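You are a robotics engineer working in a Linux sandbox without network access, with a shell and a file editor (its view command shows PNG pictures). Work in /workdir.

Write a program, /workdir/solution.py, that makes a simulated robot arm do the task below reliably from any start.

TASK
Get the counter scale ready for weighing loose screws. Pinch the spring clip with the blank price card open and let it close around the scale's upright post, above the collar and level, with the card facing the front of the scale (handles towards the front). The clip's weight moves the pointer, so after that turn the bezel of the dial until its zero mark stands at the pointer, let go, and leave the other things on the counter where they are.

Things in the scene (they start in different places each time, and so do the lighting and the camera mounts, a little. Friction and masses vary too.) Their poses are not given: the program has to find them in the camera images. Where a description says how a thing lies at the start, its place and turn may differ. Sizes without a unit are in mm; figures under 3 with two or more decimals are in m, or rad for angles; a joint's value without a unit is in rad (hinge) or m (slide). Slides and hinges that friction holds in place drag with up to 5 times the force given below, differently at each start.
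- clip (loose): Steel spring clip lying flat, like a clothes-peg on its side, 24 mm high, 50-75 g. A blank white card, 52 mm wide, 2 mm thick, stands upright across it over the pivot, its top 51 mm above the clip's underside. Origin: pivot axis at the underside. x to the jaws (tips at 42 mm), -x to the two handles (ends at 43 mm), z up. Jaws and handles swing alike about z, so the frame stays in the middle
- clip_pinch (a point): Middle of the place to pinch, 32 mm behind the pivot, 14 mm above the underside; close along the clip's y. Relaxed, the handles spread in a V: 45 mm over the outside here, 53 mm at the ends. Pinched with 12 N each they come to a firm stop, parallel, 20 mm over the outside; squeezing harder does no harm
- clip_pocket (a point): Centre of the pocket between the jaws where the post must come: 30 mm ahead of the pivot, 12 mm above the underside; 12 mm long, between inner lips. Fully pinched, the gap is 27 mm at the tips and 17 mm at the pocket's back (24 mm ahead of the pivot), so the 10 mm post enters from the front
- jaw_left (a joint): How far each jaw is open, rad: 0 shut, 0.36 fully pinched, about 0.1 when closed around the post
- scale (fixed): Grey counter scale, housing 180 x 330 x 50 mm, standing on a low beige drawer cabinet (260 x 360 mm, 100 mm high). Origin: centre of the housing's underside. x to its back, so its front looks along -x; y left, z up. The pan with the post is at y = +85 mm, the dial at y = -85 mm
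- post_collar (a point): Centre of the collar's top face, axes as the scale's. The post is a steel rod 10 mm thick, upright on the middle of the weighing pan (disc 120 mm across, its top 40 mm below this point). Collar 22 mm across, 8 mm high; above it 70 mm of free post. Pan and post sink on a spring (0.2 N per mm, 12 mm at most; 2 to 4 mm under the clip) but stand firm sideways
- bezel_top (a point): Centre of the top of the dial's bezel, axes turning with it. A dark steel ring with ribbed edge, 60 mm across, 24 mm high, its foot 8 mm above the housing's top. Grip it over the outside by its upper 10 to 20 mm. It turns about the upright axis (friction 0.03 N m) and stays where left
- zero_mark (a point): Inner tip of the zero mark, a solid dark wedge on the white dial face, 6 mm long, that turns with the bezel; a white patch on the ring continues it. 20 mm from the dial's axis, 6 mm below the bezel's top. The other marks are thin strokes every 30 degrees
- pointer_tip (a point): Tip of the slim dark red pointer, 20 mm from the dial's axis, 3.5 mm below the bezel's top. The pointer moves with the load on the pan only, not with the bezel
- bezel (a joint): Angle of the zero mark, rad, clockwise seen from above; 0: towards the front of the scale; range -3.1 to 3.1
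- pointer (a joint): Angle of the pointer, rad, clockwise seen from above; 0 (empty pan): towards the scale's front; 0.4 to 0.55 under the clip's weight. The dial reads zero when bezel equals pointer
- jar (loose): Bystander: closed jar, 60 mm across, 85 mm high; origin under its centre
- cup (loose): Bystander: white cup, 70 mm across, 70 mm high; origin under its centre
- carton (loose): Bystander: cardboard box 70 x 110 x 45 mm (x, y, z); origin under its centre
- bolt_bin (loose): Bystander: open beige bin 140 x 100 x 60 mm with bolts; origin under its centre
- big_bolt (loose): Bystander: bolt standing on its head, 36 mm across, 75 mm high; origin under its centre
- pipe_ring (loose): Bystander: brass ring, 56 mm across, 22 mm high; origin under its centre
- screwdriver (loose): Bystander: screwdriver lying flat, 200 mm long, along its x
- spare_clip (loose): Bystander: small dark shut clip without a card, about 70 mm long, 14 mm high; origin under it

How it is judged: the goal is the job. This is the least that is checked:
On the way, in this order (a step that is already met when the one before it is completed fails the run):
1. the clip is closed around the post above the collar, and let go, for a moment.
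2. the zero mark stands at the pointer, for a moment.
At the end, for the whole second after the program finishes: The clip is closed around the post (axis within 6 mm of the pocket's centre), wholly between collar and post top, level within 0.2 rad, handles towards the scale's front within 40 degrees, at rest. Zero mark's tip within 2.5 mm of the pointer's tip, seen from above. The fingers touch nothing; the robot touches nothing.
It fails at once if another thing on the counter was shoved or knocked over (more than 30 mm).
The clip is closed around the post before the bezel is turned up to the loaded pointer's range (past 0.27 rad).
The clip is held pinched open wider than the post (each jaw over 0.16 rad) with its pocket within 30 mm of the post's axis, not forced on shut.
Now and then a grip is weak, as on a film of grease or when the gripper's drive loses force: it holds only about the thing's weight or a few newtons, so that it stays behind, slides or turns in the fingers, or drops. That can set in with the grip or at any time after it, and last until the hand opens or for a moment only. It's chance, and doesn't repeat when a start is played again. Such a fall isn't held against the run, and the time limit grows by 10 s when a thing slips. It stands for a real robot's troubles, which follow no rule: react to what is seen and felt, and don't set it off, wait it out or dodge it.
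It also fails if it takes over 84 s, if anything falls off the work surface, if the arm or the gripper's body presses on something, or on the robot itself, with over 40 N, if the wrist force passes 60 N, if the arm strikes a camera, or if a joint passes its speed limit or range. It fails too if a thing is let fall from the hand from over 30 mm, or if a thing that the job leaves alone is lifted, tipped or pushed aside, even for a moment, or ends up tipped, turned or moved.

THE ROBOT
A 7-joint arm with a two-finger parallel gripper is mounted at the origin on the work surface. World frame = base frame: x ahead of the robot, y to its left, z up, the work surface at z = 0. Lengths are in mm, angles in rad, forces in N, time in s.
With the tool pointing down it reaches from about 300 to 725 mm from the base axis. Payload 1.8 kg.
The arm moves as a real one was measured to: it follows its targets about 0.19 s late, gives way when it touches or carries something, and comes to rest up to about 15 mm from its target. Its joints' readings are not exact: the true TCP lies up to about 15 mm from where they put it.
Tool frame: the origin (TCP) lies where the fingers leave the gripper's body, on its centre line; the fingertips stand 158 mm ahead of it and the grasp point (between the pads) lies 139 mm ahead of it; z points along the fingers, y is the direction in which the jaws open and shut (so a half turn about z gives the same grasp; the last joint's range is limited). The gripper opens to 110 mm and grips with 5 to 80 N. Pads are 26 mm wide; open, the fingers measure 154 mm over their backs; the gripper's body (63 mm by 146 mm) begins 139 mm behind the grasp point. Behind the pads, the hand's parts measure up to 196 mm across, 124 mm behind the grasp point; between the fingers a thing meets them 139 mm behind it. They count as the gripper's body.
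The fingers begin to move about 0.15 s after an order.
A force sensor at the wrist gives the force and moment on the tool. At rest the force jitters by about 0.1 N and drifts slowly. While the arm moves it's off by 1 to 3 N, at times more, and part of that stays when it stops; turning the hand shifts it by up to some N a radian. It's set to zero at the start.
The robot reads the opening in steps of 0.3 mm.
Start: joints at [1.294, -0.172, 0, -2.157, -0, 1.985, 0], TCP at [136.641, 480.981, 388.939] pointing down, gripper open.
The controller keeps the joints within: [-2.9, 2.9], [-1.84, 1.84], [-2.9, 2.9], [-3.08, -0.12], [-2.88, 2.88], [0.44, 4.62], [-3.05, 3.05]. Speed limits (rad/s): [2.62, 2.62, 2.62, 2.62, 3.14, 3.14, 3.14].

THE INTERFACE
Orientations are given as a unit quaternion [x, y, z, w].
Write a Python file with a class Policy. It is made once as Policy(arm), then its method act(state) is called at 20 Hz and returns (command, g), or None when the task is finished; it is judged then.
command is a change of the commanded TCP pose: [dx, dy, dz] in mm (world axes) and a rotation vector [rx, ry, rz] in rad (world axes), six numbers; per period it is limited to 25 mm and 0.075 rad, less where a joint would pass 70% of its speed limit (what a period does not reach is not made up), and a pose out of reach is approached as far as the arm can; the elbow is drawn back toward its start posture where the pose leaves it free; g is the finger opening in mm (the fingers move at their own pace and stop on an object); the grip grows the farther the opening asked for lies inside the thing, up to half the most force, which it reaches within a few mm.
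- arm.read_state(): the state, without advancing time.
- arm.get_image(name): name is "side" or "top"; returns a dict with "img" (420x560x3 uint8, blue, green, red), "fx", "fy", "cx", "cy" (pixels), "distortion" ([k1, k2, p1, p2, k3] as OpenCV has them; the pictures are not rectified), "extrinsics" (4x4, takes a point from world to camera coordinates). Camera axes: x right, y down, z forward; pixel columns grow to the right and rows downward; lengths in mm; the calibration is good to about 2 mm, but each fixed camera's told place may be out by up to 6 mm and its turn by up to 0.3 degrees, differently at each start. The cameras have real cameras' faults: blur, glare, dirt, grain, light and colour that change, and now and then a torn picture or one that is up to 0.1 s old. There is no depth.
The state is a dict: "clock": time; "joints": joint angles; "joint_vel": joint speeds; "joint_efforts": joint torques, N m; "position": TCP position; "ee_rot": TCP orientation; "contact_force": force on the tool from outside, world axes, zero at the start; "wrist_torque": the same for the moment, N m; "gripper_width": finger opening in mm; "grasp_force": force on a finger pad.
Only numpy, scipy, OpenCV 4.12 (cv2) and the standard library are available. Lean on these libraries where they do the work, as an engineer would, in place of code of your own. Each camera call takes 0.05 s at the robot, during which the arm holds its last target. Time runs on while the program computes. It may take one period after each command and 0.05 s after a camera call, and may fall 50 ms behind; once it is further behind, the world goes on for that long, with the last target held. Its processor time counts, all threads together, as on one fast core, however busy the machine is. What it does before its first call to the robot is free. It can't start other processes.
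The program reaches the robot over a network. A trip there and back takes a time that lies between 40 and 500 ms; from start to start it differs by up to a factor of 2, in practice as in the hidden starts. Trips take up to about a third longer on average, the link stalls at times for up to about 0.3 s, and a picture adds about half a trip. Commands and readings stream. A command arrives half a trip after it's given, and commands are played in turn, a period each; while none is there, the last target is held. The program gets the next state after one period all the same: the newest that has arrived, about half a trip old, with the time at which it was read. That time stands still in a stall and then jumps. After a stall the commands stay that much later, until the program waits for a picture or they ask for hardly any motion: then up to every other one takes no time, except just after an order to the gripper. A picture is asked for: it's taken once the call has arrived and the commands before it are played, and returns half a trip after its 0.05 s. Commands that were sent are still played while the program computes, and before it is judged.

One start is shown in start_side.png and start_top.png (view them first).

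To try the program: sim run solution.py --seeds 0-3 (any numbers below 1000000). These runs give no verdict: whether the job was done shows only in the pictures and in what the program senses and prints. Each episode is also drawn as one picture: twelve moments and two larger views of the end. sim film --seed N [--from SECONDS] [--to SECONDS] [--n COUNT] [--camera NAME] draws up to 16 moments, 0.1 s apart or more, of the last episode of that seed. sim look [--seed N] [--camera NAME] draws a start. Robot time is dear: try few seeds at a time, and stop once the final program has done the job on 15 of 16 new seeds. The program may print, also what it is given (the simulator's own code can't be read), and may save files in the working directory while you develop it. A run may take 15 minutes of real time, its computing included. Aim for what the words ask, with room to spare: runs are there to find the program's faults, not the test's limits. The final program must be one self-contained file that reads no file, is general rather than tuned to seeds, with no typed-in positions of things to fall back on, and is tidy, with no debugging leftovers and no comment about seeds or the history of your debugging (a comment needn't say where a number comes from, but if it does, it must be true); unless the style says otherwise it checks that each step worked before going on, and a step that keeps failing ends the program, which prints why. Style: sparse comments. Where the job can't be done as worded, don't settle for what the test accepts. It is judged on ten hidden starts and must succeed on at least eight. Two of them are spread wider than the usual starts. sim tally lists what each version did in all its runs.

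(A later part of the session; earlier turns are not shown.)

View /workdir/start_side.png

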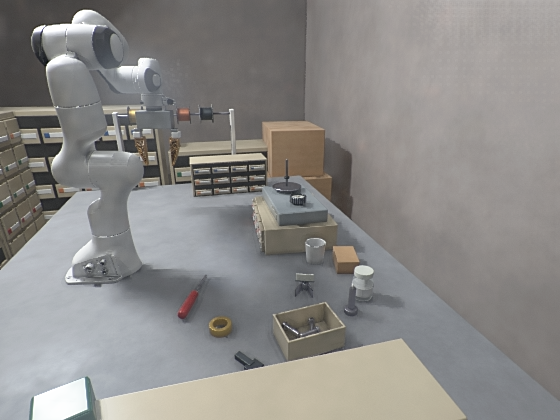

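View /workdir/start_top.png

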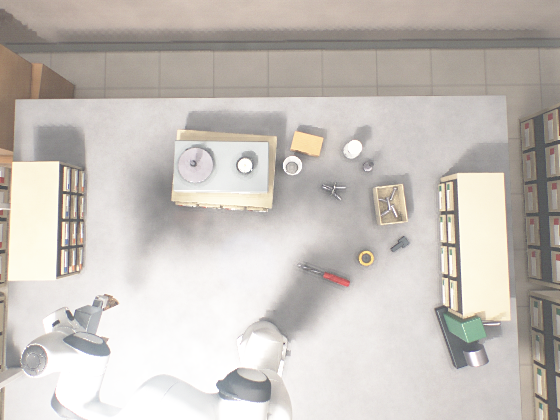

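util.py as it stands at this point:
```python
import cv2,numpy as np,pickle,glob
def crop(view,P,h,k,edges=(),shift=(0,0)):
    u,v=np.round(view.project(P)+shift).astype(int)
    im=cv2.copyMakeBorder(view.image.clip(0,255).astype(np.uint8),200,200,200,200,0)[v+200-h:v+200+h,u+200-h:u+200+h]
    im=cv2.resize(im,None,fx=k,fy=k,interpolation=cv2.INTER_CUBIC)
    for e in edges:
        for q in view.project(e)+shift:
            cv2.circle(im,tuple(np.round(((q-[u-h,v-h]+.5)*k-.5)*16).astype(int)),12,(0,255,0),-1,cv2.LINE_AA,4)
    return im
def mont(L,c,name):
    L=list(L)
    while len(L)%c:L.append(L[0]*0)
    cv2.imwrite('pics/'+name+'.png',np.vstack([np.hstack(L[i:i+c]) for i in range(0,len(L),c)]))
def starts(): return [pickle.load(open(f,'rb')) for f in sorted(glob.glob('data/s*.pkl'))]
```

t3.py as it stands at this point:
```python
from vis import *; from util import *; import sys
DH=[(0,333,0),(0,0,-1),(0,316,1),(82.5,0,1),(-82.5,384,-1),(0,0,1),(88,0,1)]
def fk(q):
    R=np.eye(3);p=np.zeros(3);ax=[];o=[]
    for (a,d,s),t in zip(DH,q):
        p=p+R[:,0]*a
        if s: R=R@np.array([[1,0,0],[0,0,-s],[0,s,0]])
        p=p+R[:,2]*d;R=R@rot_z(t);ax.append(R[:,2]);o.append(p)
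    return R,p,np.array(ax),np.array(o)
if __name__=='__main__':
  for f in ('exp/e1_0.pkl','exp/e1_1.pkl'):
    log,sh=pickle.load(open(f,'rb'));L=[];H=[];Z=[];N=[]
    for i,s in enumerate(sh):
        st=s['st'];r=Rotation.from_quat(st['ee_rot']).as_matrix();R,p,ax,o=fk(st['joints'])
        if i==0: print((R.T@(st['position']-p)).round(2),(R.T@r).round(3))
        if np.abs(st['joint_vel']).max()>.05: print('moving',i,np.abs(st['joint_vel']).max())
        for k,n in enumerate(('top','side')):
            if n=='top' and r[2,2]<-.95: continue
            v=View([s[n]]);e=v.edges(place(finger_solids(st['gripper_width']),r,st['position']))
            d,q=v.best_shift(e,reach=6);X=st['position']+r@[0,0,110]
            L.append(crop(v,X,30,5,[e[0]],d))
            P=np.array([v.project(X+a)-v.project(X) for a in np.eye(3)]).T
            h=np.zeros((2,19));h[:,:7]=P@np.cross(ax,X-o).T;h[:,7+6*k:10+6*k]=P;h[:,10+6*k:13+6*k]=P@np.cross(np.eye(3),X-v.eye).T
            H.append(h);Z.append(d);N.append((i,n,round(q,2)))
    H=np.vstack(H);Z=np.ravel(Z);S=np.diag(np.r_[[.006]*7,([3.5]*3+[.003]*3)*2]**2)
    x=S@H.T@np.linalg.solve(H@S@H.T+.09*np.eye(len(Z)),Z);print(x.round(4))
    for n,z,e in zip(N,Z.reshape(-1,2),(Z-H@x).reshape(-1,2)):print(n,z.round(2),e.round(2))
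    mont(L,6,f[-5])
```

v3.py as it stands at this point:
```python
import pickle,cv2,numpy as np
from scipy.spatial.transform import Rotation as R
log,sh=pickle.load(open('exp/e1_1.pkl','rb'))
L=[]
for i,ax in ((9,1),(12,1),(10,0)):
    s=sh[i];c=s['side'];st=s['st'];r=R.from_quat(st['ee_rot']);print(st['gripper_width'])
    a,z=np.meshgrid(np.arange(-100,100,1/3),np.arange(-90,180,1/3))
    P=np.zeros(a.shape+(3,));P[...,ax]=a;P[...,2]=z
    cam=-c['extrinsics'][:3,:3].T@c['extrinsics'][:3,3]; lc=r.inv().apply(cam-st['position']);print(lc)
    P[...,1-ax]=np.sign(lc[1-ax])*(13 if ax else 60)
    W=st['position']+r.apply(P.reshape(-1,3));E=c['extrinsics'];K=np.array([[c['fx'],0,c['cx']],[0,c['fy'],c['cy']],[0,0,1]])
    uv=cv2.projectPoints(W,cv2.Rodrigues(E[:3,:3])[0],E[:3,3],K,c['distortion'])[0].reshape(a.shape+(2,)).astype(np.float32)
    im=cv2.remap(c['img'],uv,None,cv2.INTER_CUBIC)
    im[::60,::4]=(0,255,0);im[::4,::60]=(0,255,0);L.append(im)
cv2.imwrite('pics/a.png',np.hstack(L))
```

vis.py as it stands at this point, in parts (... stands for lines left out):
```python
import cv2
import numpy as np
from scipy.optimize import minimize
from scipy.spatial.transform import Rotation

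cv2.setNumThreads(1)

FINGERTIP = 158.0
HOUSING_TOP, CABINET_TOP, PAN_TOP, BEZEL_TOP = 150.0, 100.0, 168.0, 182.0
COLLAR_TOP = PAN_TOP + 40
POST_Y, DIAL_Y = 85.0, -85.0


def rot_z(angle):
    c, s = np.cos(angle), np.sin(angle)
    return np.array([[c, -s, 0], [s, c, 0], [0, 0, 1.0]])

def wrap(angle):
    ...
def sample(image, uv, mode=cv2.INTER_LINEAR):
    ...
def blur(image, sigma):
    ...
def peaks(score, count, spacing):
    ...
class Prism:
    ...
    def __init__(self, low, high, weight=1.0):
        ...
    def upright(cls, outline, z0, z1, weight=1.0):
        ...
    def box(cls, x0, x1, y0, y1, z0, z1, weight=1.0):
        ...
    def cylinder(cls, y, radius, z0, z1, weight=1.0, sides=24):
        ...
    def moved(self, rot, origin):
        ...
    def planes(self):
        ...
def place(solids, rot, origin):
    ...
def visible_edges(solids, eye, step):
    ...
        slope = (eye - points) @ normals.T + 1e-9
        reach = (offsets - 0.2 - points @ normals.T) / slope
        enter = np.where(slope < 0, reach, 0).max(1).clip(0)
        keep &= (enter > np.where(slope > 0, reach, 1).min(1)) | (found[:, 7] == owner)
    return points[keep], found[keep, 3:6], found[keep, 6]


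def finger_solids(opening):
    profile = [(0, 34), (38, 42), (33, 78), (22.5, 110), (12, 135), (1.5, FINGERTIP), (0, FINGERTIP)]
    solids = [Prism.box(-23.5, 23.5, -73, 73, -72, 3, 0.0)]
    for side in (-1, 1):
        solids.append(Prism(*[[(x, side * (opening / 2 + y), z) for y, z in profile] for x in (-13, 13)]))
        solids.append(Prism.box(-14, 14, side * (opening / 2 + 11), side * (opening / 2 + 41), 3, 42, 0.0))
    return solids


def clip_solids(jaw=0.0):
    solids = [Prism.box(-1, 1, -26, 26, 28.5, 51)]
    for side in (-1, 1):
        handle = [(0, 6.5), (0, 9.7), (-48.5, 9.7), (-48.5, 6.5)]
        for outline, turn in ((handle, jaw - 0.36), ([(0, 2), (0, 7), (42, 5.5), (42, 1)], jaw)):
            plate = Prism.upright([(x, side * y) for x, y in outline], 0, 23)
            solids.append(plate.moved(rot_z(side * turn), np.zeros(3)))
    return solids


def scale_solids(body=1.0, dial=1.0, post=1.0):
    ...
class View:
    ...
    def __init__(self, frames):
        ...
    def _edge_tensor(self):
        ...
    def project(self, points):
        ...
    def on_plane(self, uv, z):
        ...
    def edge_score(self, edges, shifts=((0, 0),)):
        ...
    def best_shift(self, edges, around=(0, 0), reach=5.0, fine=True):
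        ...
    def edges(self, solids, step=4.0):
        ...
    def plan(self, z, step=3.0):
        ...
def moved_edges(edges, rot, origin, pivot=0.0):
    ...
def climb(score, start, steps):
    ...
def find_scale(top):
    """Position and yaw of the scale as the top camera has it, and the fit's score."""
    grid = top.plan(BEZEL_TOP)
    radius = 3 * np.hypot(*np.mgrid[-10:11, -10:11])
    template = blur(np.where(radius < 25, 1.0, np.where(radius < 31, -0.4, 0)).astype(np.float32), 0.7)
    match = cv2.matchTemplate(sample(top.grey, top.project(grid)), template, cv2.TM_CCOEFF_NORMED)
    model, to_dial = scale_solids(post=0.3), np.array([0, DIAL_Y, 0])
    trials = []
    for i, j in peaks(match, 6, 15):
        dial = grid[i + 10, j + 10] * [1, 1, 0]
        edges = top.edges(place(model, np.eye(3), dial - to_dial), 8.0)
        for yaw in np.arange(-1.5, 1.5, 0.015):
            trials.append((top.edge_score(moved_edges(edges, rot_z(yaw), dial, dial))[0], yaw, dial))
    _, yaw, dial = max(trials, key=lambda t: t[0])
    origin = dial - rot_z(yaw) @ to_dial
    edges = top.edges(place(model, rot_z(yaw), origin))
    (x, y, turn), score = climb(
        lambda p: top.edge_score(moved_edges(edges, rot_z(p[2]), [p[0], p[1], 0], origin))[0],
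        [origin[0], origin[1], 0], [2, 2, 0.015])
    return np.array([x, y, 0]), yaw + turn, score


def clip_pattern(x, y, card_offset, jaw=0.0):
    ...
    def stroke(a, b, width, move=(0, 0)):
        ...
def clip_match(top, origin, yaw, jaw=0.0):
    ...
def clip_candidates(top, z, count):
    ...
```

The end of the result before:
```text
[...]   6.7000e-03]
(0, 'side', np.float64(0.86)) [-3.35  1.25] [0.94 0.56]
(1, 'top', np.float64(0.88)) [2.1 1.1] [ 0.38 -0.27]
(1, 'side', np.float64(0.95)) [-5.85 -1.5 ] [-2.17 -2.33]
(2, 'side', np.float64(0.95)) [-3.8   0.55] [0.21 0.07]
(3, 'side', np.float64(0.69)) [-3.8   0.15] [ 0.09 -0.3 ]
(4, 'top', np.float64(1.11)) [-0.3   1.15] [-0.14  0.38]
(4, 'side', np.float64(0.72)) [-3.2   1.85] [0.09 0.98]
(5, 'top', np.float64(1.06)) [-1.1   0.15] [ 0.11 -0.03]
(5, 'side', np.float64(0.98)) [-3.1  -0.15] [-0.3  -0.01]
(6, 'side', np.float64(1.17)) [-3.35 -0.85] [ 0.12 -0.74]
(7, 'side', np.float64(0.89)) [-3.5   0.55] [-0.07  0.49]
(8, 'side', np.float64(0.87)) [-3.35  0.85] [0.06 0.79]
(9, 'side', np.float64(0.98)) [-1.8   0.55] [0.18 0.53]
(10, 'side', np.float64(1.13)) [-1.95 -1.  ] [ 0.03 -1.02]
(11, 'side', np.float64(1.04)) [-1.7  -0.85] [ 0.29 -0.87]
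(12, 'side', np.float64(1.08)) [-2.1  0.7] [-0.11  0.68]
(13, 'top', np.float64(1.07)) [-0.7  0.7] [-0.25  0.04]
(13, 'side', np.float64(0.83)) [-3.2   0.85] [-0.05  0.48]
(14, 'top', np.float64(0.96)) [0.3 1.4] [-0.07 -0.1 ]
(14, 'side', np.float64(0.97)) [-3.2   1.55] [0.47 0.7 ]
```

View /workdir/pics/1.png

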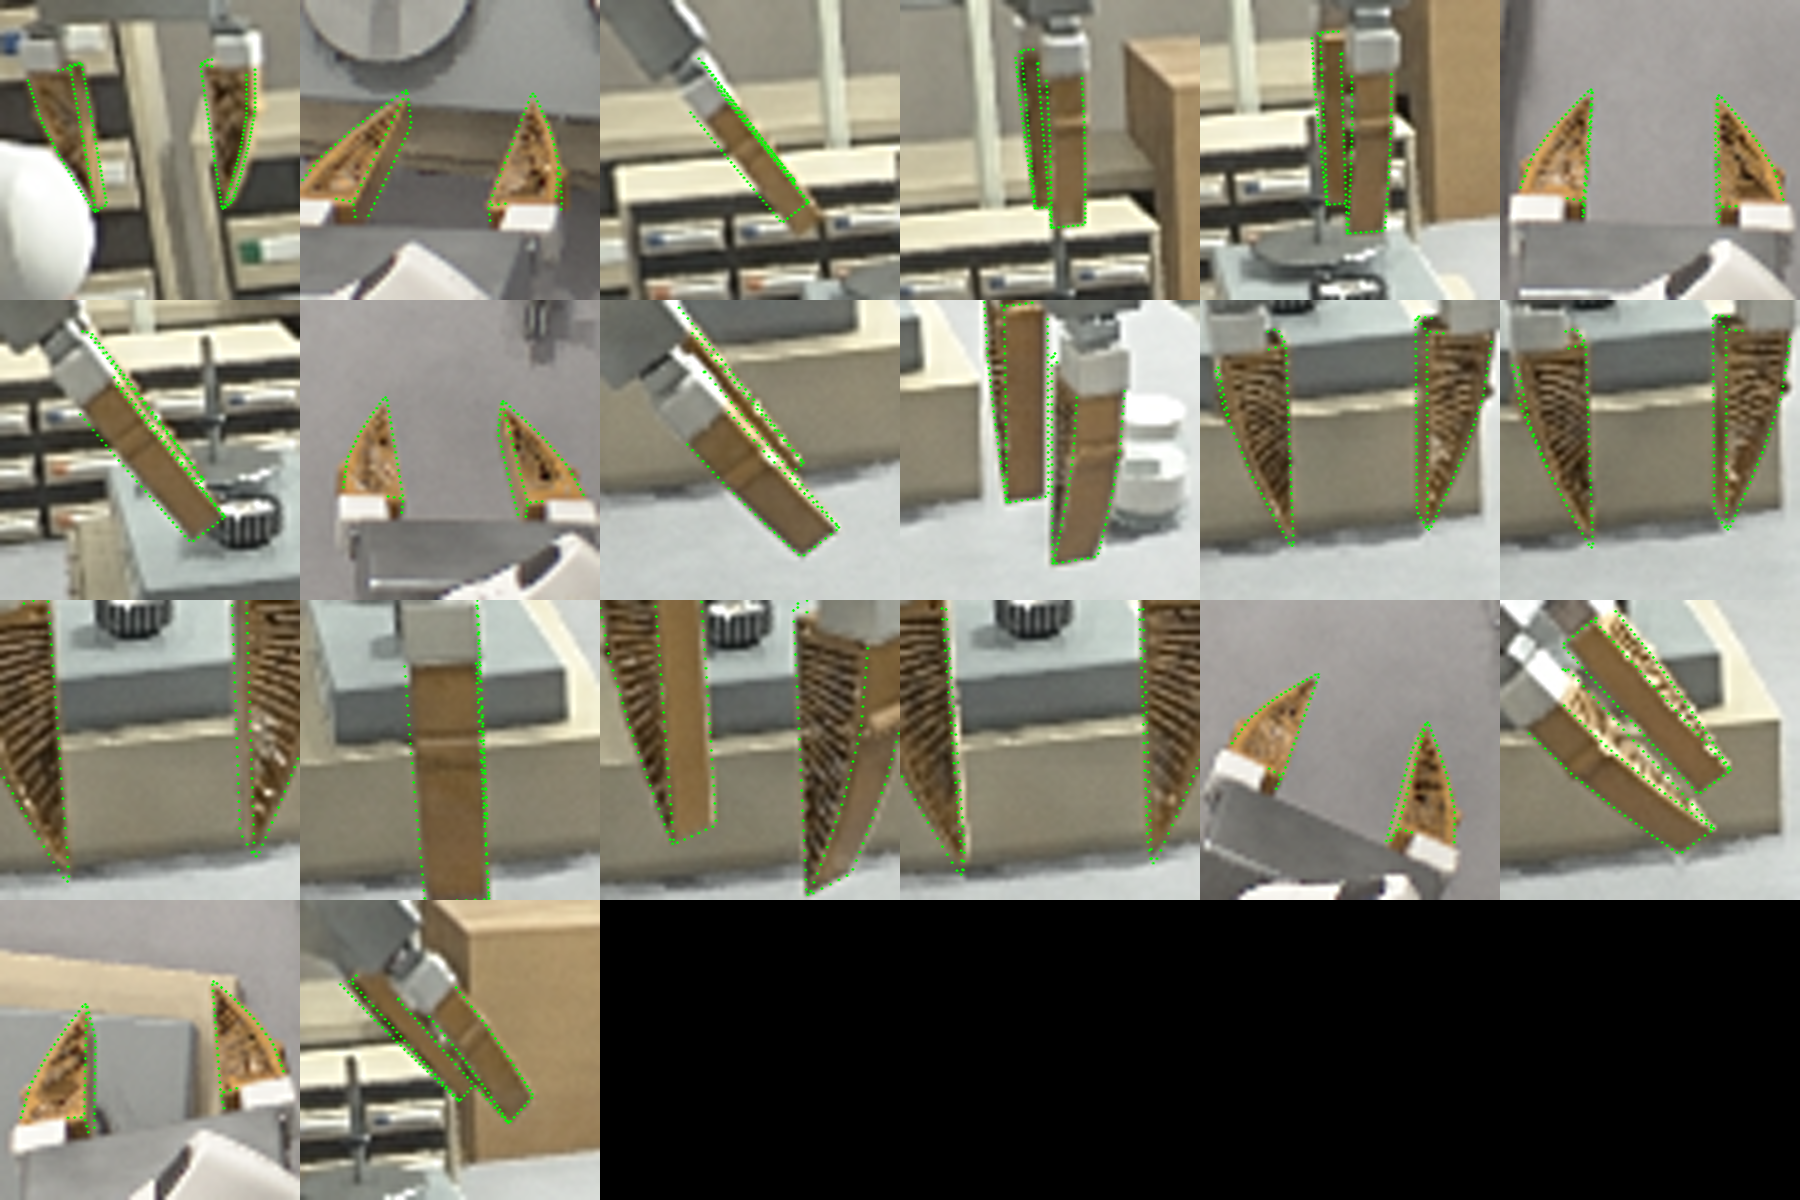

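```bash
cd /workdir; cat > t4.py <<'E'
from t3 import *
names='bx by bz0 bz1 hx hy0 hy1 hz0 hz1 fx f0 f1 f2 f3 f4 tip inner'.split()
g=np.array([23.5,73,-72,3,14,11,41,18,42,13,38,33,22.5,12,1.5,158,0.])
def model(g,w):
    bx,by,bz0,bz1,hx,hy0,hy1,hz0,hz1,fx,f0,f1,f2,f3,f4,tip,inner=g
    pr=[(inner,34),(f0,hz1),(f1,78),(f2,110),(f3,135),(f4,tip),(inner,tip)]
    S=[Prism.box(-bx,bx,-by,by,bz0,bz1,.5)]
    for s in (-1,1):
        S.append(Prism(*[[(x,s*(w/2+y),z) for y,z in pr] for x in (-fx,fx)]))
        S.append(Prism.box(-hx,hx,s*(w/2+hy0),s*(w/2+hy1),hz0,hz1,.7))
    return S
O=[]
for fi,f in enumerate(('exp/e1_0.pkl','exp/e1_1.pkl')):
    log,sh=pickle.load(open(f,'rb'))
    for i,s in enumerate(sh):
        st=s['st'];r=Rotation.from_quat(st['ee_rot']).as_matrix();R,p,ax,o=fk(st['joints'])
        for k,n in enumerate(('top','side')):
            if n=='top' and r[2,2]<-.95: continue
            v=View([s[n]]);X=st['position']+r@[0,0,80]
            P=np.array([v.project(X+a)-v.project(X) for a in np.eye(3)]).T
            h=np.zeros((2,19));h[:,:7]=P@np.cross(ax,X-o).T;h[:,7+6*k:10+6*k]=P;h[:,10+6*k:13+6*k]=P@np.cross(np.eye(3),X-v.eye).T
            O.append(dict(f=fi,i=i,n=n,v=v,r=r,p=st['position'],w=st['gripper_width'],h=h,X=X))
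def ed(o,g): return o['v'].edges(place(model(g,o['w']),o['r'],o['p']))
S=np.diag(np.r_[[.006]*7,([3.5]*3+[.003]*3)*2]**2)
for it in range(5):
    for o in O: o['d'],o['q']=o['v'].best_shift(ed(o,g),reach=6)
    for fi in (0,1):
        oo=[o for o in O if o['f']==fi];H=np.vstack([o['h'] for o in oo]);Z=np.ravel([o['d'] for o in oo]);w=np.ones(len(Z))
        for _ in range(5):
            x=S@H.T@np.linalg.solve(H@S@H.T+.09*np.diag(w),Z);w=1+((Z-H@x)/.5)**2
        for o in oo:o['e']=o['h']@x
        print(x[:7].round(4),np.std(Z-H@x))
    if it==4:break
    for k in range(len(g)):
        if names[k]=='tip' and it<2: continue
        ds=np.arange(-2,2.1,.5);s=[np.mean([o['v'].edge_score(ed(o,g+np.eye(len(g))[k]*d),[o['e']])[0] for o in O]) for d in ds];g[k]+=ds[np.argmax(s)]
    print(dict(zip(names,g.tolist())),max(s))
for o in O: print(o['f'],o['i'],o['n'],round(o['q'],2),(o['d']-o['e']).round(2))
mont([crop(o['v'],o['X'],45,3,[ed(o,g)[0][::2]],o['d']) for o in O],7,'a')
E
python3 t4.py
```

View /workdir/pics/a.png

```text
[ 0.0016 -0.0013  0.0039 -0.0098  0.006  -0.0039 -0.    ] 0.18477790378056613
[ 0.0057 -0.0005  0.0022 -0.0056  0.0089 -0.006  -0.    ] 0.4094410190282971
{'bx': 22.5, 'by': 71.5, 'bz0': -70.0, 'bz1': 2.0, 'hx': 13.0, 'hy0': 12.5, 'hy1': 41.5, 'hz0': 16.5, 'hz1': 41.5, 'fx': 13.0, 'f0': 40.0, 'f1': 35.0, 'f2': 24.5, 'f3': 13.5, 'f4': 3.0, 'tip': 158.0, 'inner': 0.0} 0.8182789939784434
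[ 0.0013 -0.0009  0.0038 -0.0092  0.0043 -0.0051 -0.    ] 0.23506479647689232
[ 0.0051 -0.0019  0.0036 -0.0069  0.0072 -0.0063 -0.    ] 0.3536636115783332
{'bx': 22.5, 'by': 71.5, 'bz0': -68.5, 'bz1': 2.0, 'hx': 13.5, 'hy0': 12.5, 'hy1': 41.5, 'hz0': 16.5, 'hz1': 40.5, 'fx': 12.0, 'f0': 41.0, 'f1': 36.5, 'f2': 25.0, 'f3': 14.5, 'f4': 3.0, 'tip': 158.0, 'inner': 0.0} 0.8346209129263815
[ 0.0022 -0.0008  0.0029 -0.0093  0.0052 -0.0039 -0.    ] 0.18381579067524764
[ 0.0051 -0.0033  0.0039 -0.0069  0.008  -0.0068 -0.    ] 0.2881772001869445
{'bx': 23.0, 'by': 72.0, 'bz0': -68.5, 'bz1': 2.0, 'hx': 13.5, 'hy0': 12.0, 'hy1': 41.5, 'hz0': 16.0, 'hz1': 40.5, 'fx': 12.0, 'f0': 40.5, 'f1': 36.5, 'f2': 25.0, 'f3': 14.5, 'f4': 3.0, 'tip': 157.5, 'inner': 0.0} 0.8389431385320401
[ 0.0027 -0.0008  0.0029 -0.0092  0.0048 -0.0035 -0.    ] 0.18503903917566433
[ 0.0053 -0.0032  0.0033 -0.0066  0.0085 -0.0071 -0.    ] 0.2632429689088761
{'bx': 23.0, 'by': 72.0, 'bz0': -68.5, 'bz1': 2.0, 'hx': 13.5, 'hy0': 12.0, 'hy1': 41.5, 'hz0': 16.0, 'hz1': 40.5, 'fx': 12.0, 'f0': 40.5, 'f1': 36.5, 'f2': 25.0, 'f3': 14.5, 'f4': 3.5, 'tip': 157.0, 'inner': 0.0} 0.8393624918617619
[ 0.0028 -0.0009  0.0029 -0.0093  0.005  -0.0036 -0.    ] 0.1982974880147605
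[ 0.0052 -0.0035  0.0034 -0.0068  0.0081 -0.0069 -0.    ] 0.25900821991882506
0 0 side 0.77 [ 0.08 -0.14]
0 1 side 0.82 [-0.31  0.2 ]
0 2 side 0.76 [-0.   0.2]
0 3 side 0.59 [-0.11 -0.35]
0 4 top 1.05 [ 0.08 -0.1 ]
0 4 side 0.76 [-0.05 -0.1 ]
0 5 top 0.99 [0.08 0.05]
0 5 side 0.75 [ 0.2 -0. ]
0 6 side 0.91 [ 0.46 -0.17]
0 7 top 0.9 [-0.22  0.01]
0 7 side 0.76 [-0.18  0.45]
0 8 side 0.91 [ 0.01 -0.02]
1 0 side 0.77 [ 0.5  -0.26]
1 1 top 0.88 [-0.09 -0.02]
1 1 side 0.92 [-0.58  0.09]
1 2 side 0.89 [ 0.05 -0.1 ]
1 3 side 0.73 [0.32 0.04]
1 4 top 0.96 [-0.03  0.03]
1 4 side 0.74 [-0.48  0.65]
1 5 top 0.88 [0.14 0.1 ]
1 5 side 0.85 [-0.18  0.14]
1 6 side 1.0 [ 0.   -0.23]
1 7 side 0.84 [-0.07 -0.12]
1 8 side 0.81 [ 0.07 -0.28]
1 9 side 0.89 [ 0.   -0.04]
1 10 side 0.98 [0.4  0.38]
1 11 side 0.91 [ 0.16 -0.17]
1 12 side 0.95 [-0.14 -0.17]
1 13 top 0.94 [-0.39 -0.18]
1 13 side 0.87 [-0.07  0.24]
1 14 top 0.84 [0.45 0.08]
1 14 side 0.85 [-0.2   0.33]
/workdir/vis.py:66: RuntimeWarning: invalid value encountered in divide
  normals /= np.linalg.norm(normals, axis=1)[:, None]
```

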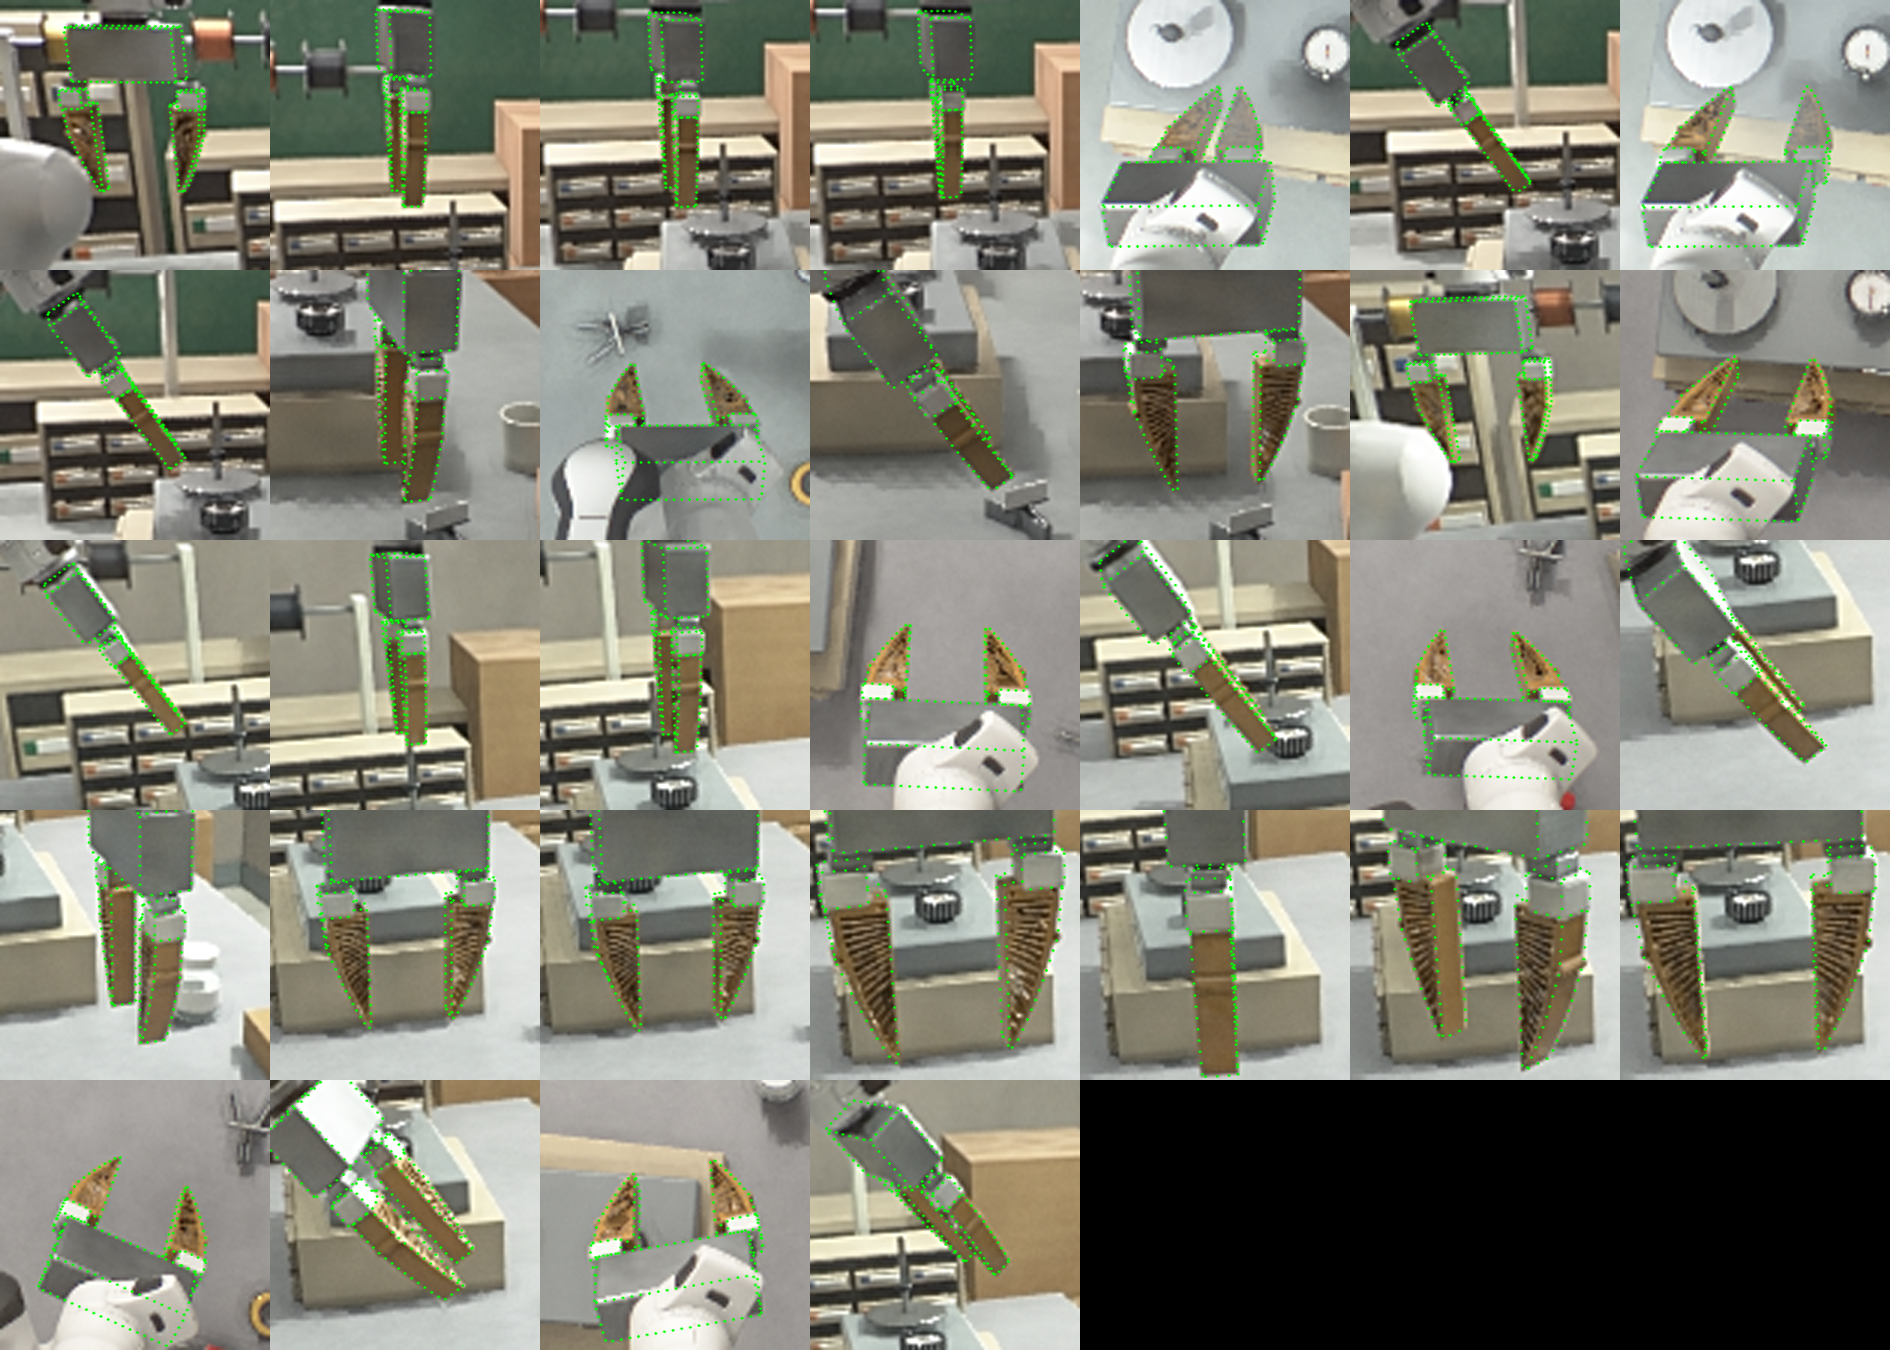

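```bash
cd /workdir; cat > t5.py <<'E'
from vis import *; from util import *
from scipy.special import ndtr
res=pickle.load(open('res.pkl','rb'))
def rays(top,uv,z):
    d=np.linalg.solve(top.projection[:,:3],np.concatenate([uv,np.ones(uv.shape[:-1]+(1,))],-1)[...,None])[...,0]
    return (top.eye+d*((z-top.eye[2])/d[...,2:]))[...,:2]
PT=[]
for n,d in enumerate(starts()):
    top=View(d['top']);o,yaw=res[n][:2];c=o+rot_z(yaw)@[0,-85,182]
    u0,v0=np.round(top.project(c)).astype(int);uv=np.stack(np.meshgrid(np.arange(u0-11,u0+12),np.arange(v0-11,v0+12)),-1).astype(float)
    I=top.grey[v0-11:v0+12,u0-11:u0+12];A=rays(top,uv,182)-c[:2];B=rays(top,uv,176)-c[:2]
    def cost(p):
        ra=np.linalg.norm(A-p[:2],axis=2);rb=np.linalg.norm(B-p[:2],axis=2)
        face=ndtr((p[2]-np.maximum(ra,rb))/p[3]);out=ndtr((ra-30)/p[3])
        m=(np.linalg.norm(A,axis=2)<32)&(np.linalg.norm(A,axis=2)>12)
        F=np.c_[face[m],out[m],np.ones(m.sum()),(out[...,None]*A)[m]];r=I[m]-F@np.linalg.lstsq(F,I[m])[0];return -np.mean(np.abs(r))
    p,s=climb(cost,[0,0,26,1],[.5,.5,.5,.3])
    A=(A-p[:2])@rot_z(yaw)[:2,:2];r=np.linalg.norm(A,axis=2);ang=np.arctan2(A[...,1],-A[...,0])
    white=np.median(I[(r<20)&(r>8)]);dark=np.percentile(I[(r>26)&(r<30)],25);J=(I-dark)/(white-dark)
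    m=(r>26.3)&(r<31)&(ang>-1.1)&(ang<.4);w=(J[m]-.55*J[m].max()).clip(0);a=w@ang[m]/w.sum()
    print(n,p.round(2),round(s,1),round(a,2));PT.append((A,(rays(top,uv,178.5)-c[:2]-p[:2])@rot_z(yaw)[:2,:2],J,a))
im=np.full((900,1800,3),(90,60,0),np.uint8)
for A,Pp,J,a in PT:
    for P,off,t in ((Pp,450,0),(A,1350,a)):
        Q=P@rot_z(-t)[:2,:2]
        for q,j in zip(Q.reshape(-1,2),J.ravel()):
            if np.hypot(*q)<36: cv2.circle(im,(int(off-q[1]*12),int(450-q[0]*12)),5,(int(np.clip(j*230,0,255)),)*3,-1)
im[30::60,30::6]=im[30::6,30::60]=(0,255,0)
cv2.imwrite('pics/a.png',im)
E
python3 t5.py
```

View /workdir/pics/a.png

```text
0 [ 4.26 -0.26 24.15  1.98] -10.4 -0.62
1 [ 3.86 -2.08 24.46  1.92] -10.0 -0.07
2 [-1.23 -1.98 24.53  2.03] -10.3 -0.53
3 [-3.39 -1.65 24.24  2.11] -12.8 -0.48
4 [-0.9  -0.38 24.41  2.61] -6.9 -0.51
5 [ 2.01 -2.1  24.55  1.65] -9.4 -0.56
6 [ 2.61 -0.4  24.29  2.75] -9.2 -0.97
7 [-3.2  -0.32 24.33  2.53] -12.9 -0.72
8 [ 3.72  0.45 24.29  1.75] -7.6 -0.8
9 [ 2.55 -1.21 25.15  0.98] -8.9 -0.78
10 [ 4.02 -1.08 24.5   1.82] -12.7 -0.36
11 [ 3.36 -0.12 24.63  1.17] -6.7 -0.31
12 [-3.1  -0.6  24.27  2.01] -9.7 -0.89
13 [ 0.51 -2.39 24.19  2.75] -8.2 -0.95
14 [-2.01 -0.53 24.52  2.03] -9.8 -0.21
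15 [-2.89  0.58 24.32  1.86] -10.9 -0.47
16 [-0.59  0.77 24.3   1.87] -9.3 -0.9
17 [ 2.33 -3.49 24.38  2.22] -10.9 -0.89
18 [-3.27  0.47 24.83  1.87] -9.4 -0.03
19 [-0.49  0.52 24.09  2.63] -8.1 -0.53
```

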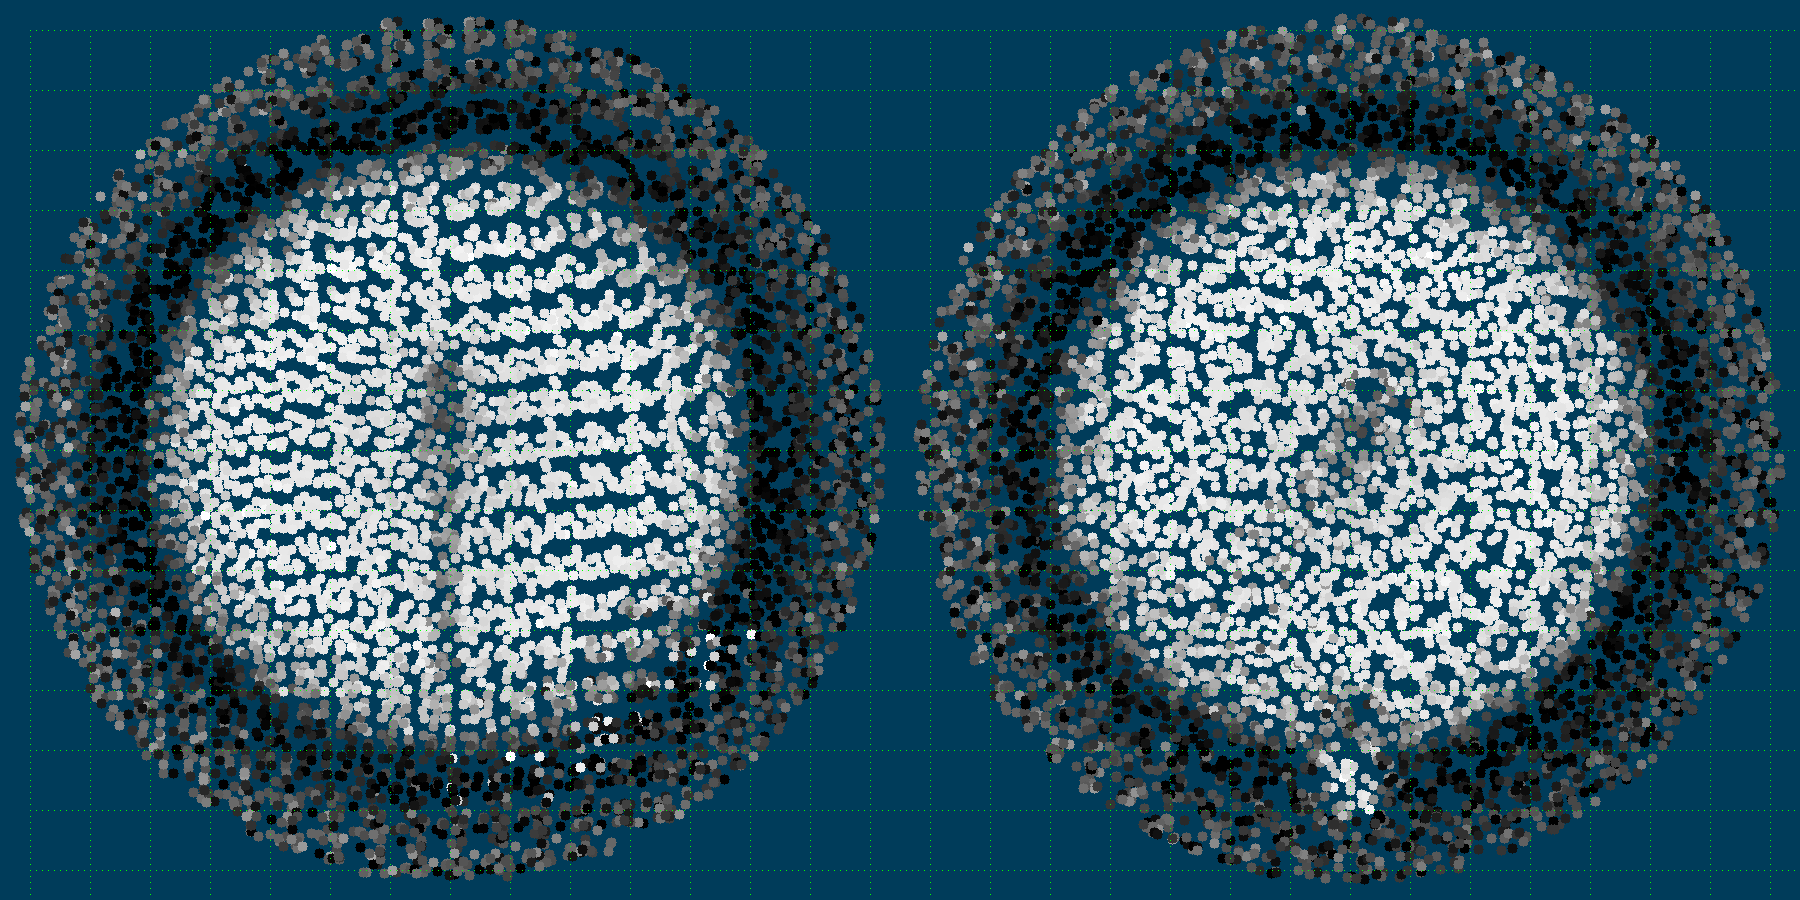

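```bash
cd /workdir; python3 - <<'E'
s=open('vis.py').read()
s=s.replace("model, to_dial = scale_solids(post=0.3), np.array([0, DIAL_Y, 0])","model, to_dial = scale_solids(post=0.0), np.array([0, DIAL_Y, 0])\n    model[2] = Prism.cylinder(DIAL_Y, FACE_RADIUS, BEZEL_TOP - 3.1, BEZEL_TOP - 3)")
s=s.replace("POST_Y, DIAL_Y = 85.0, -85.0","POST_Y, DIAL_Y, FACE_RADIUS = 85.0, -85.0, 24.4")
a=s.index("def finger_solids");b=s.index("def clip_solids")
s=s[:a]+'''def hand_solids(opening):
    profile = [(0, 34), (40.5, 40.5), (36, 78), (25, 110), (14.5, 135), (3, FINGERTIP), (0, FINGERTIP)]
    solids = [Prism.box(-23, 23, -72, 72, -68.5, 2, 0.5)]
    for side in (-1, 1):
        solids.append(Prism(*[[(x, side * (opening / 2 + y), z) for y, z in profile] for x in (-12.3, 12.3)]))
        solids.append(Prism.box(-13.5, 13.5, side * (opening / 2 + 12), side * (opening / 2 + 41.5), 16, 40.5, 0.7))
    return solids


'''+s[b:]
open('vis.py','w').write(s)
E
cat > t6.py <<'E'
from vis import *; from util import *
res=pickle.load(open('res.pkl','rb'));A=[]
for n,d in enumerate(starts()):
    top=View(d['top']);side=View(d['side']);o,yaw,sc=find_scale(top)
    S=place(scale_solids(),rot_z(yaw),o);sh,s2=side.best_shift(side.edges(S),reach=7)
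    sh3,s3=side.best_shift(side.edges(place(scale_solids(0,0,1),rot_z(yaw),o)),sh,1.5)
    ps,pq=top.best_shift(top.edges([S[3]]),reach=1.4);hs,hq=top.best_shift(top.edges([S[1]]),reach=1.4)
    print(n,(o-res[n][0]).round(1),round(yaw-res[n][1],3),'%.2f %.2f'%(sc,s2),(sh3-sh).round(2),'pan',ps.round(2),'housing',hs.round(2))
    res[n]=(o,yaw,sh)+res[n][3:];A.append(crop(top,o+[0,0,150],56,4,[top.edges(S,10)[0]]))
pickle.dump(res,open('res.pkl','wb'));mont(A[:12],4,'b')
E
python3 t6.py; python3 t5.py
```

View /workdir/pics/b.png

```text
0 [2.1 0.1 0. ] 0.022 1.22 0.66 [ 0.   -0.55] pan [0. 0.] housing [-0.85  0.7 ]
1 [ 1.1 -0.8  0. ] 0.014 1.15 0.75 [ 0.   -0.15] pan [-0.15 -0.3 ] housing [-1.7   0.15]
2 [-0.2 -0.9  0. ] 0.0 1.14 0.80 [ 0.15 -0.15] pan [ 0.   -0.15] housing [-1.1 -0.3]
3 [-0.9 -0.5  0. ] -0.012 1.18 0.80 [-0.15 -0.15] pan [0.   0.15] housing [-1.85 -0.4 ]
4 [-0.4 -0.4  0. ] -0.002 1.12 0.77 [-0.15 -0.15] pan [ 0.   -0.15] housing [-0.15 -0.15]
5 [ 0.5 -1.1  0. ] 0.007 1.19 0.86 [0. 0.] pan [0.15 0.  ] housing [-1.25  0.15]
6 [ 1.5 -0.1  0. ] 0.018 1.02 0.74 [ 0.3  -1.25] pan [0. 0.] housing [0.3 0. ]
7 [-1.  0.  0.] -0.011 1.18 0.71 [ 0.15 -0.85] pan [0.   0.15] housing [ 0.15 -0.55]
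8 [1.3 0.3 0. ] 0.012 1.26 0.85 [-0.15  0.  ] pan [ 0.   -0.15] housing [0.3 0.4]
9 [ 1.1 -0.9  0. ] 0.013 0.89 0.80 [0.15 0.  ] pan [-0.15 -0.15] housing [-1.55  0.55]
10 [ 1.1 -0.8  0. ] 0.013 1.15 0.74 [-0.15 -0.15] pan [-0.15  0.  ] housing [-1.85  0.15]
11 [1.3 0.1 0. ] 0.013 1.16 0.84 [-0.15 -0.15] pan [-0.15 -0.15] housing [0.15 0.55]
12 [-1.  -0.4  0. ] -0.01 1.23 0.77 [ 0.   -0.55] pan [0.   0.15] housing [ 1.1  -0.15]
13 [ 0.2 -0.6  0. ] 0.005 1.12 0.84 [ 0.15 -0.25] pan [0. 0.] housing [-0.85  0.  ]
14 [-0.8  0.   0. ] -0.008 1.16 0.83 [-0.3  -0.15] pan [0. 0.] housing [ 0.4  -0.15]
15 [-1.1  0.3  0. ] -0.012 1.25 0.90 [ 0.  -0.3] pan [0. 0.] housing [ 0.55 -0.3 ]
16 [-0.5  0.7  0. ] -0.005 1.12 0.86 [-0.4  -0.15] pan [0. 0.] housing [0.4 0. ]
17 [ 0.3 -1.1  0. ] 0.009 1.10 0.81 [-0.3  -0.15] pan [0.4 0. ] housing [-0.85  0.3 ]
18 [-1.8  0.3  0. ] -0.02 1.12 0.81 [-0.15 -0.15] pan [0. 0.] housing [ 0.15 -0.4 ]
19 [-0.2  0.1  0. ] -0.004 1.26 0.81 [ 0.15 -0.7 ] pan [-0.15  0.  ] housing [0.55 0.3 ]
0 [ 0.3  -0.59 24.37  2.21] -11.1 -0.6
1 [ 1.67 -1.04 24.52  2.15] -10.0 -0.06
2 [-1.04 -1.04 24.57  2.15] -10.2 -0.54
3 [-1.41 -1.09 24.38  2.2 ] -13.0 -0.5
4 [-0.22 -0.06 24.47  2.68] -7.0 -0.51
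5 [ 0.88 -0.88 24.6   1.74] -9.8 -0.56
6 [-0.4  -0.16 24.85  3.08] -8.8 -0.96
7 [-1.23 -0.35 24.59  2.75] -12.4 -0.73
8 [ 1.31  0.07 24.28  1.75] -7.9 -0.79
9 [ 0.25 -0.23 25.29  1.2 ] -9.3 -0.78
10 [ 1.74 -0.22 24.52  1.82] -12.7 -0.35
11 [ 0.99 -0.04 24.63  1.26] -7.0 -0.29
12 [-1.22 -0.31 24.33  2.11] -9.4 -0.9
13 [-0.1  -1.76 24.36  2.87] -8.2 -0.94
14 [-0.43 -0.48 24.51  2.15] -9.5 -0.21
15 [-0.76  0.12 24.33  1.87] -11.3 -0.48
16 [ 0.35  0.03 24.36  1.94] -9.3 -0.91
17 [ 1.28 -2.36 24.53  2.53] -11.1 -0.88
18 [ 0.35 -0.08 25.13  2.22] -10.3 -0.05
19 [ 0.03  0.36 24.06  2.62] -8.1 -0.53
```

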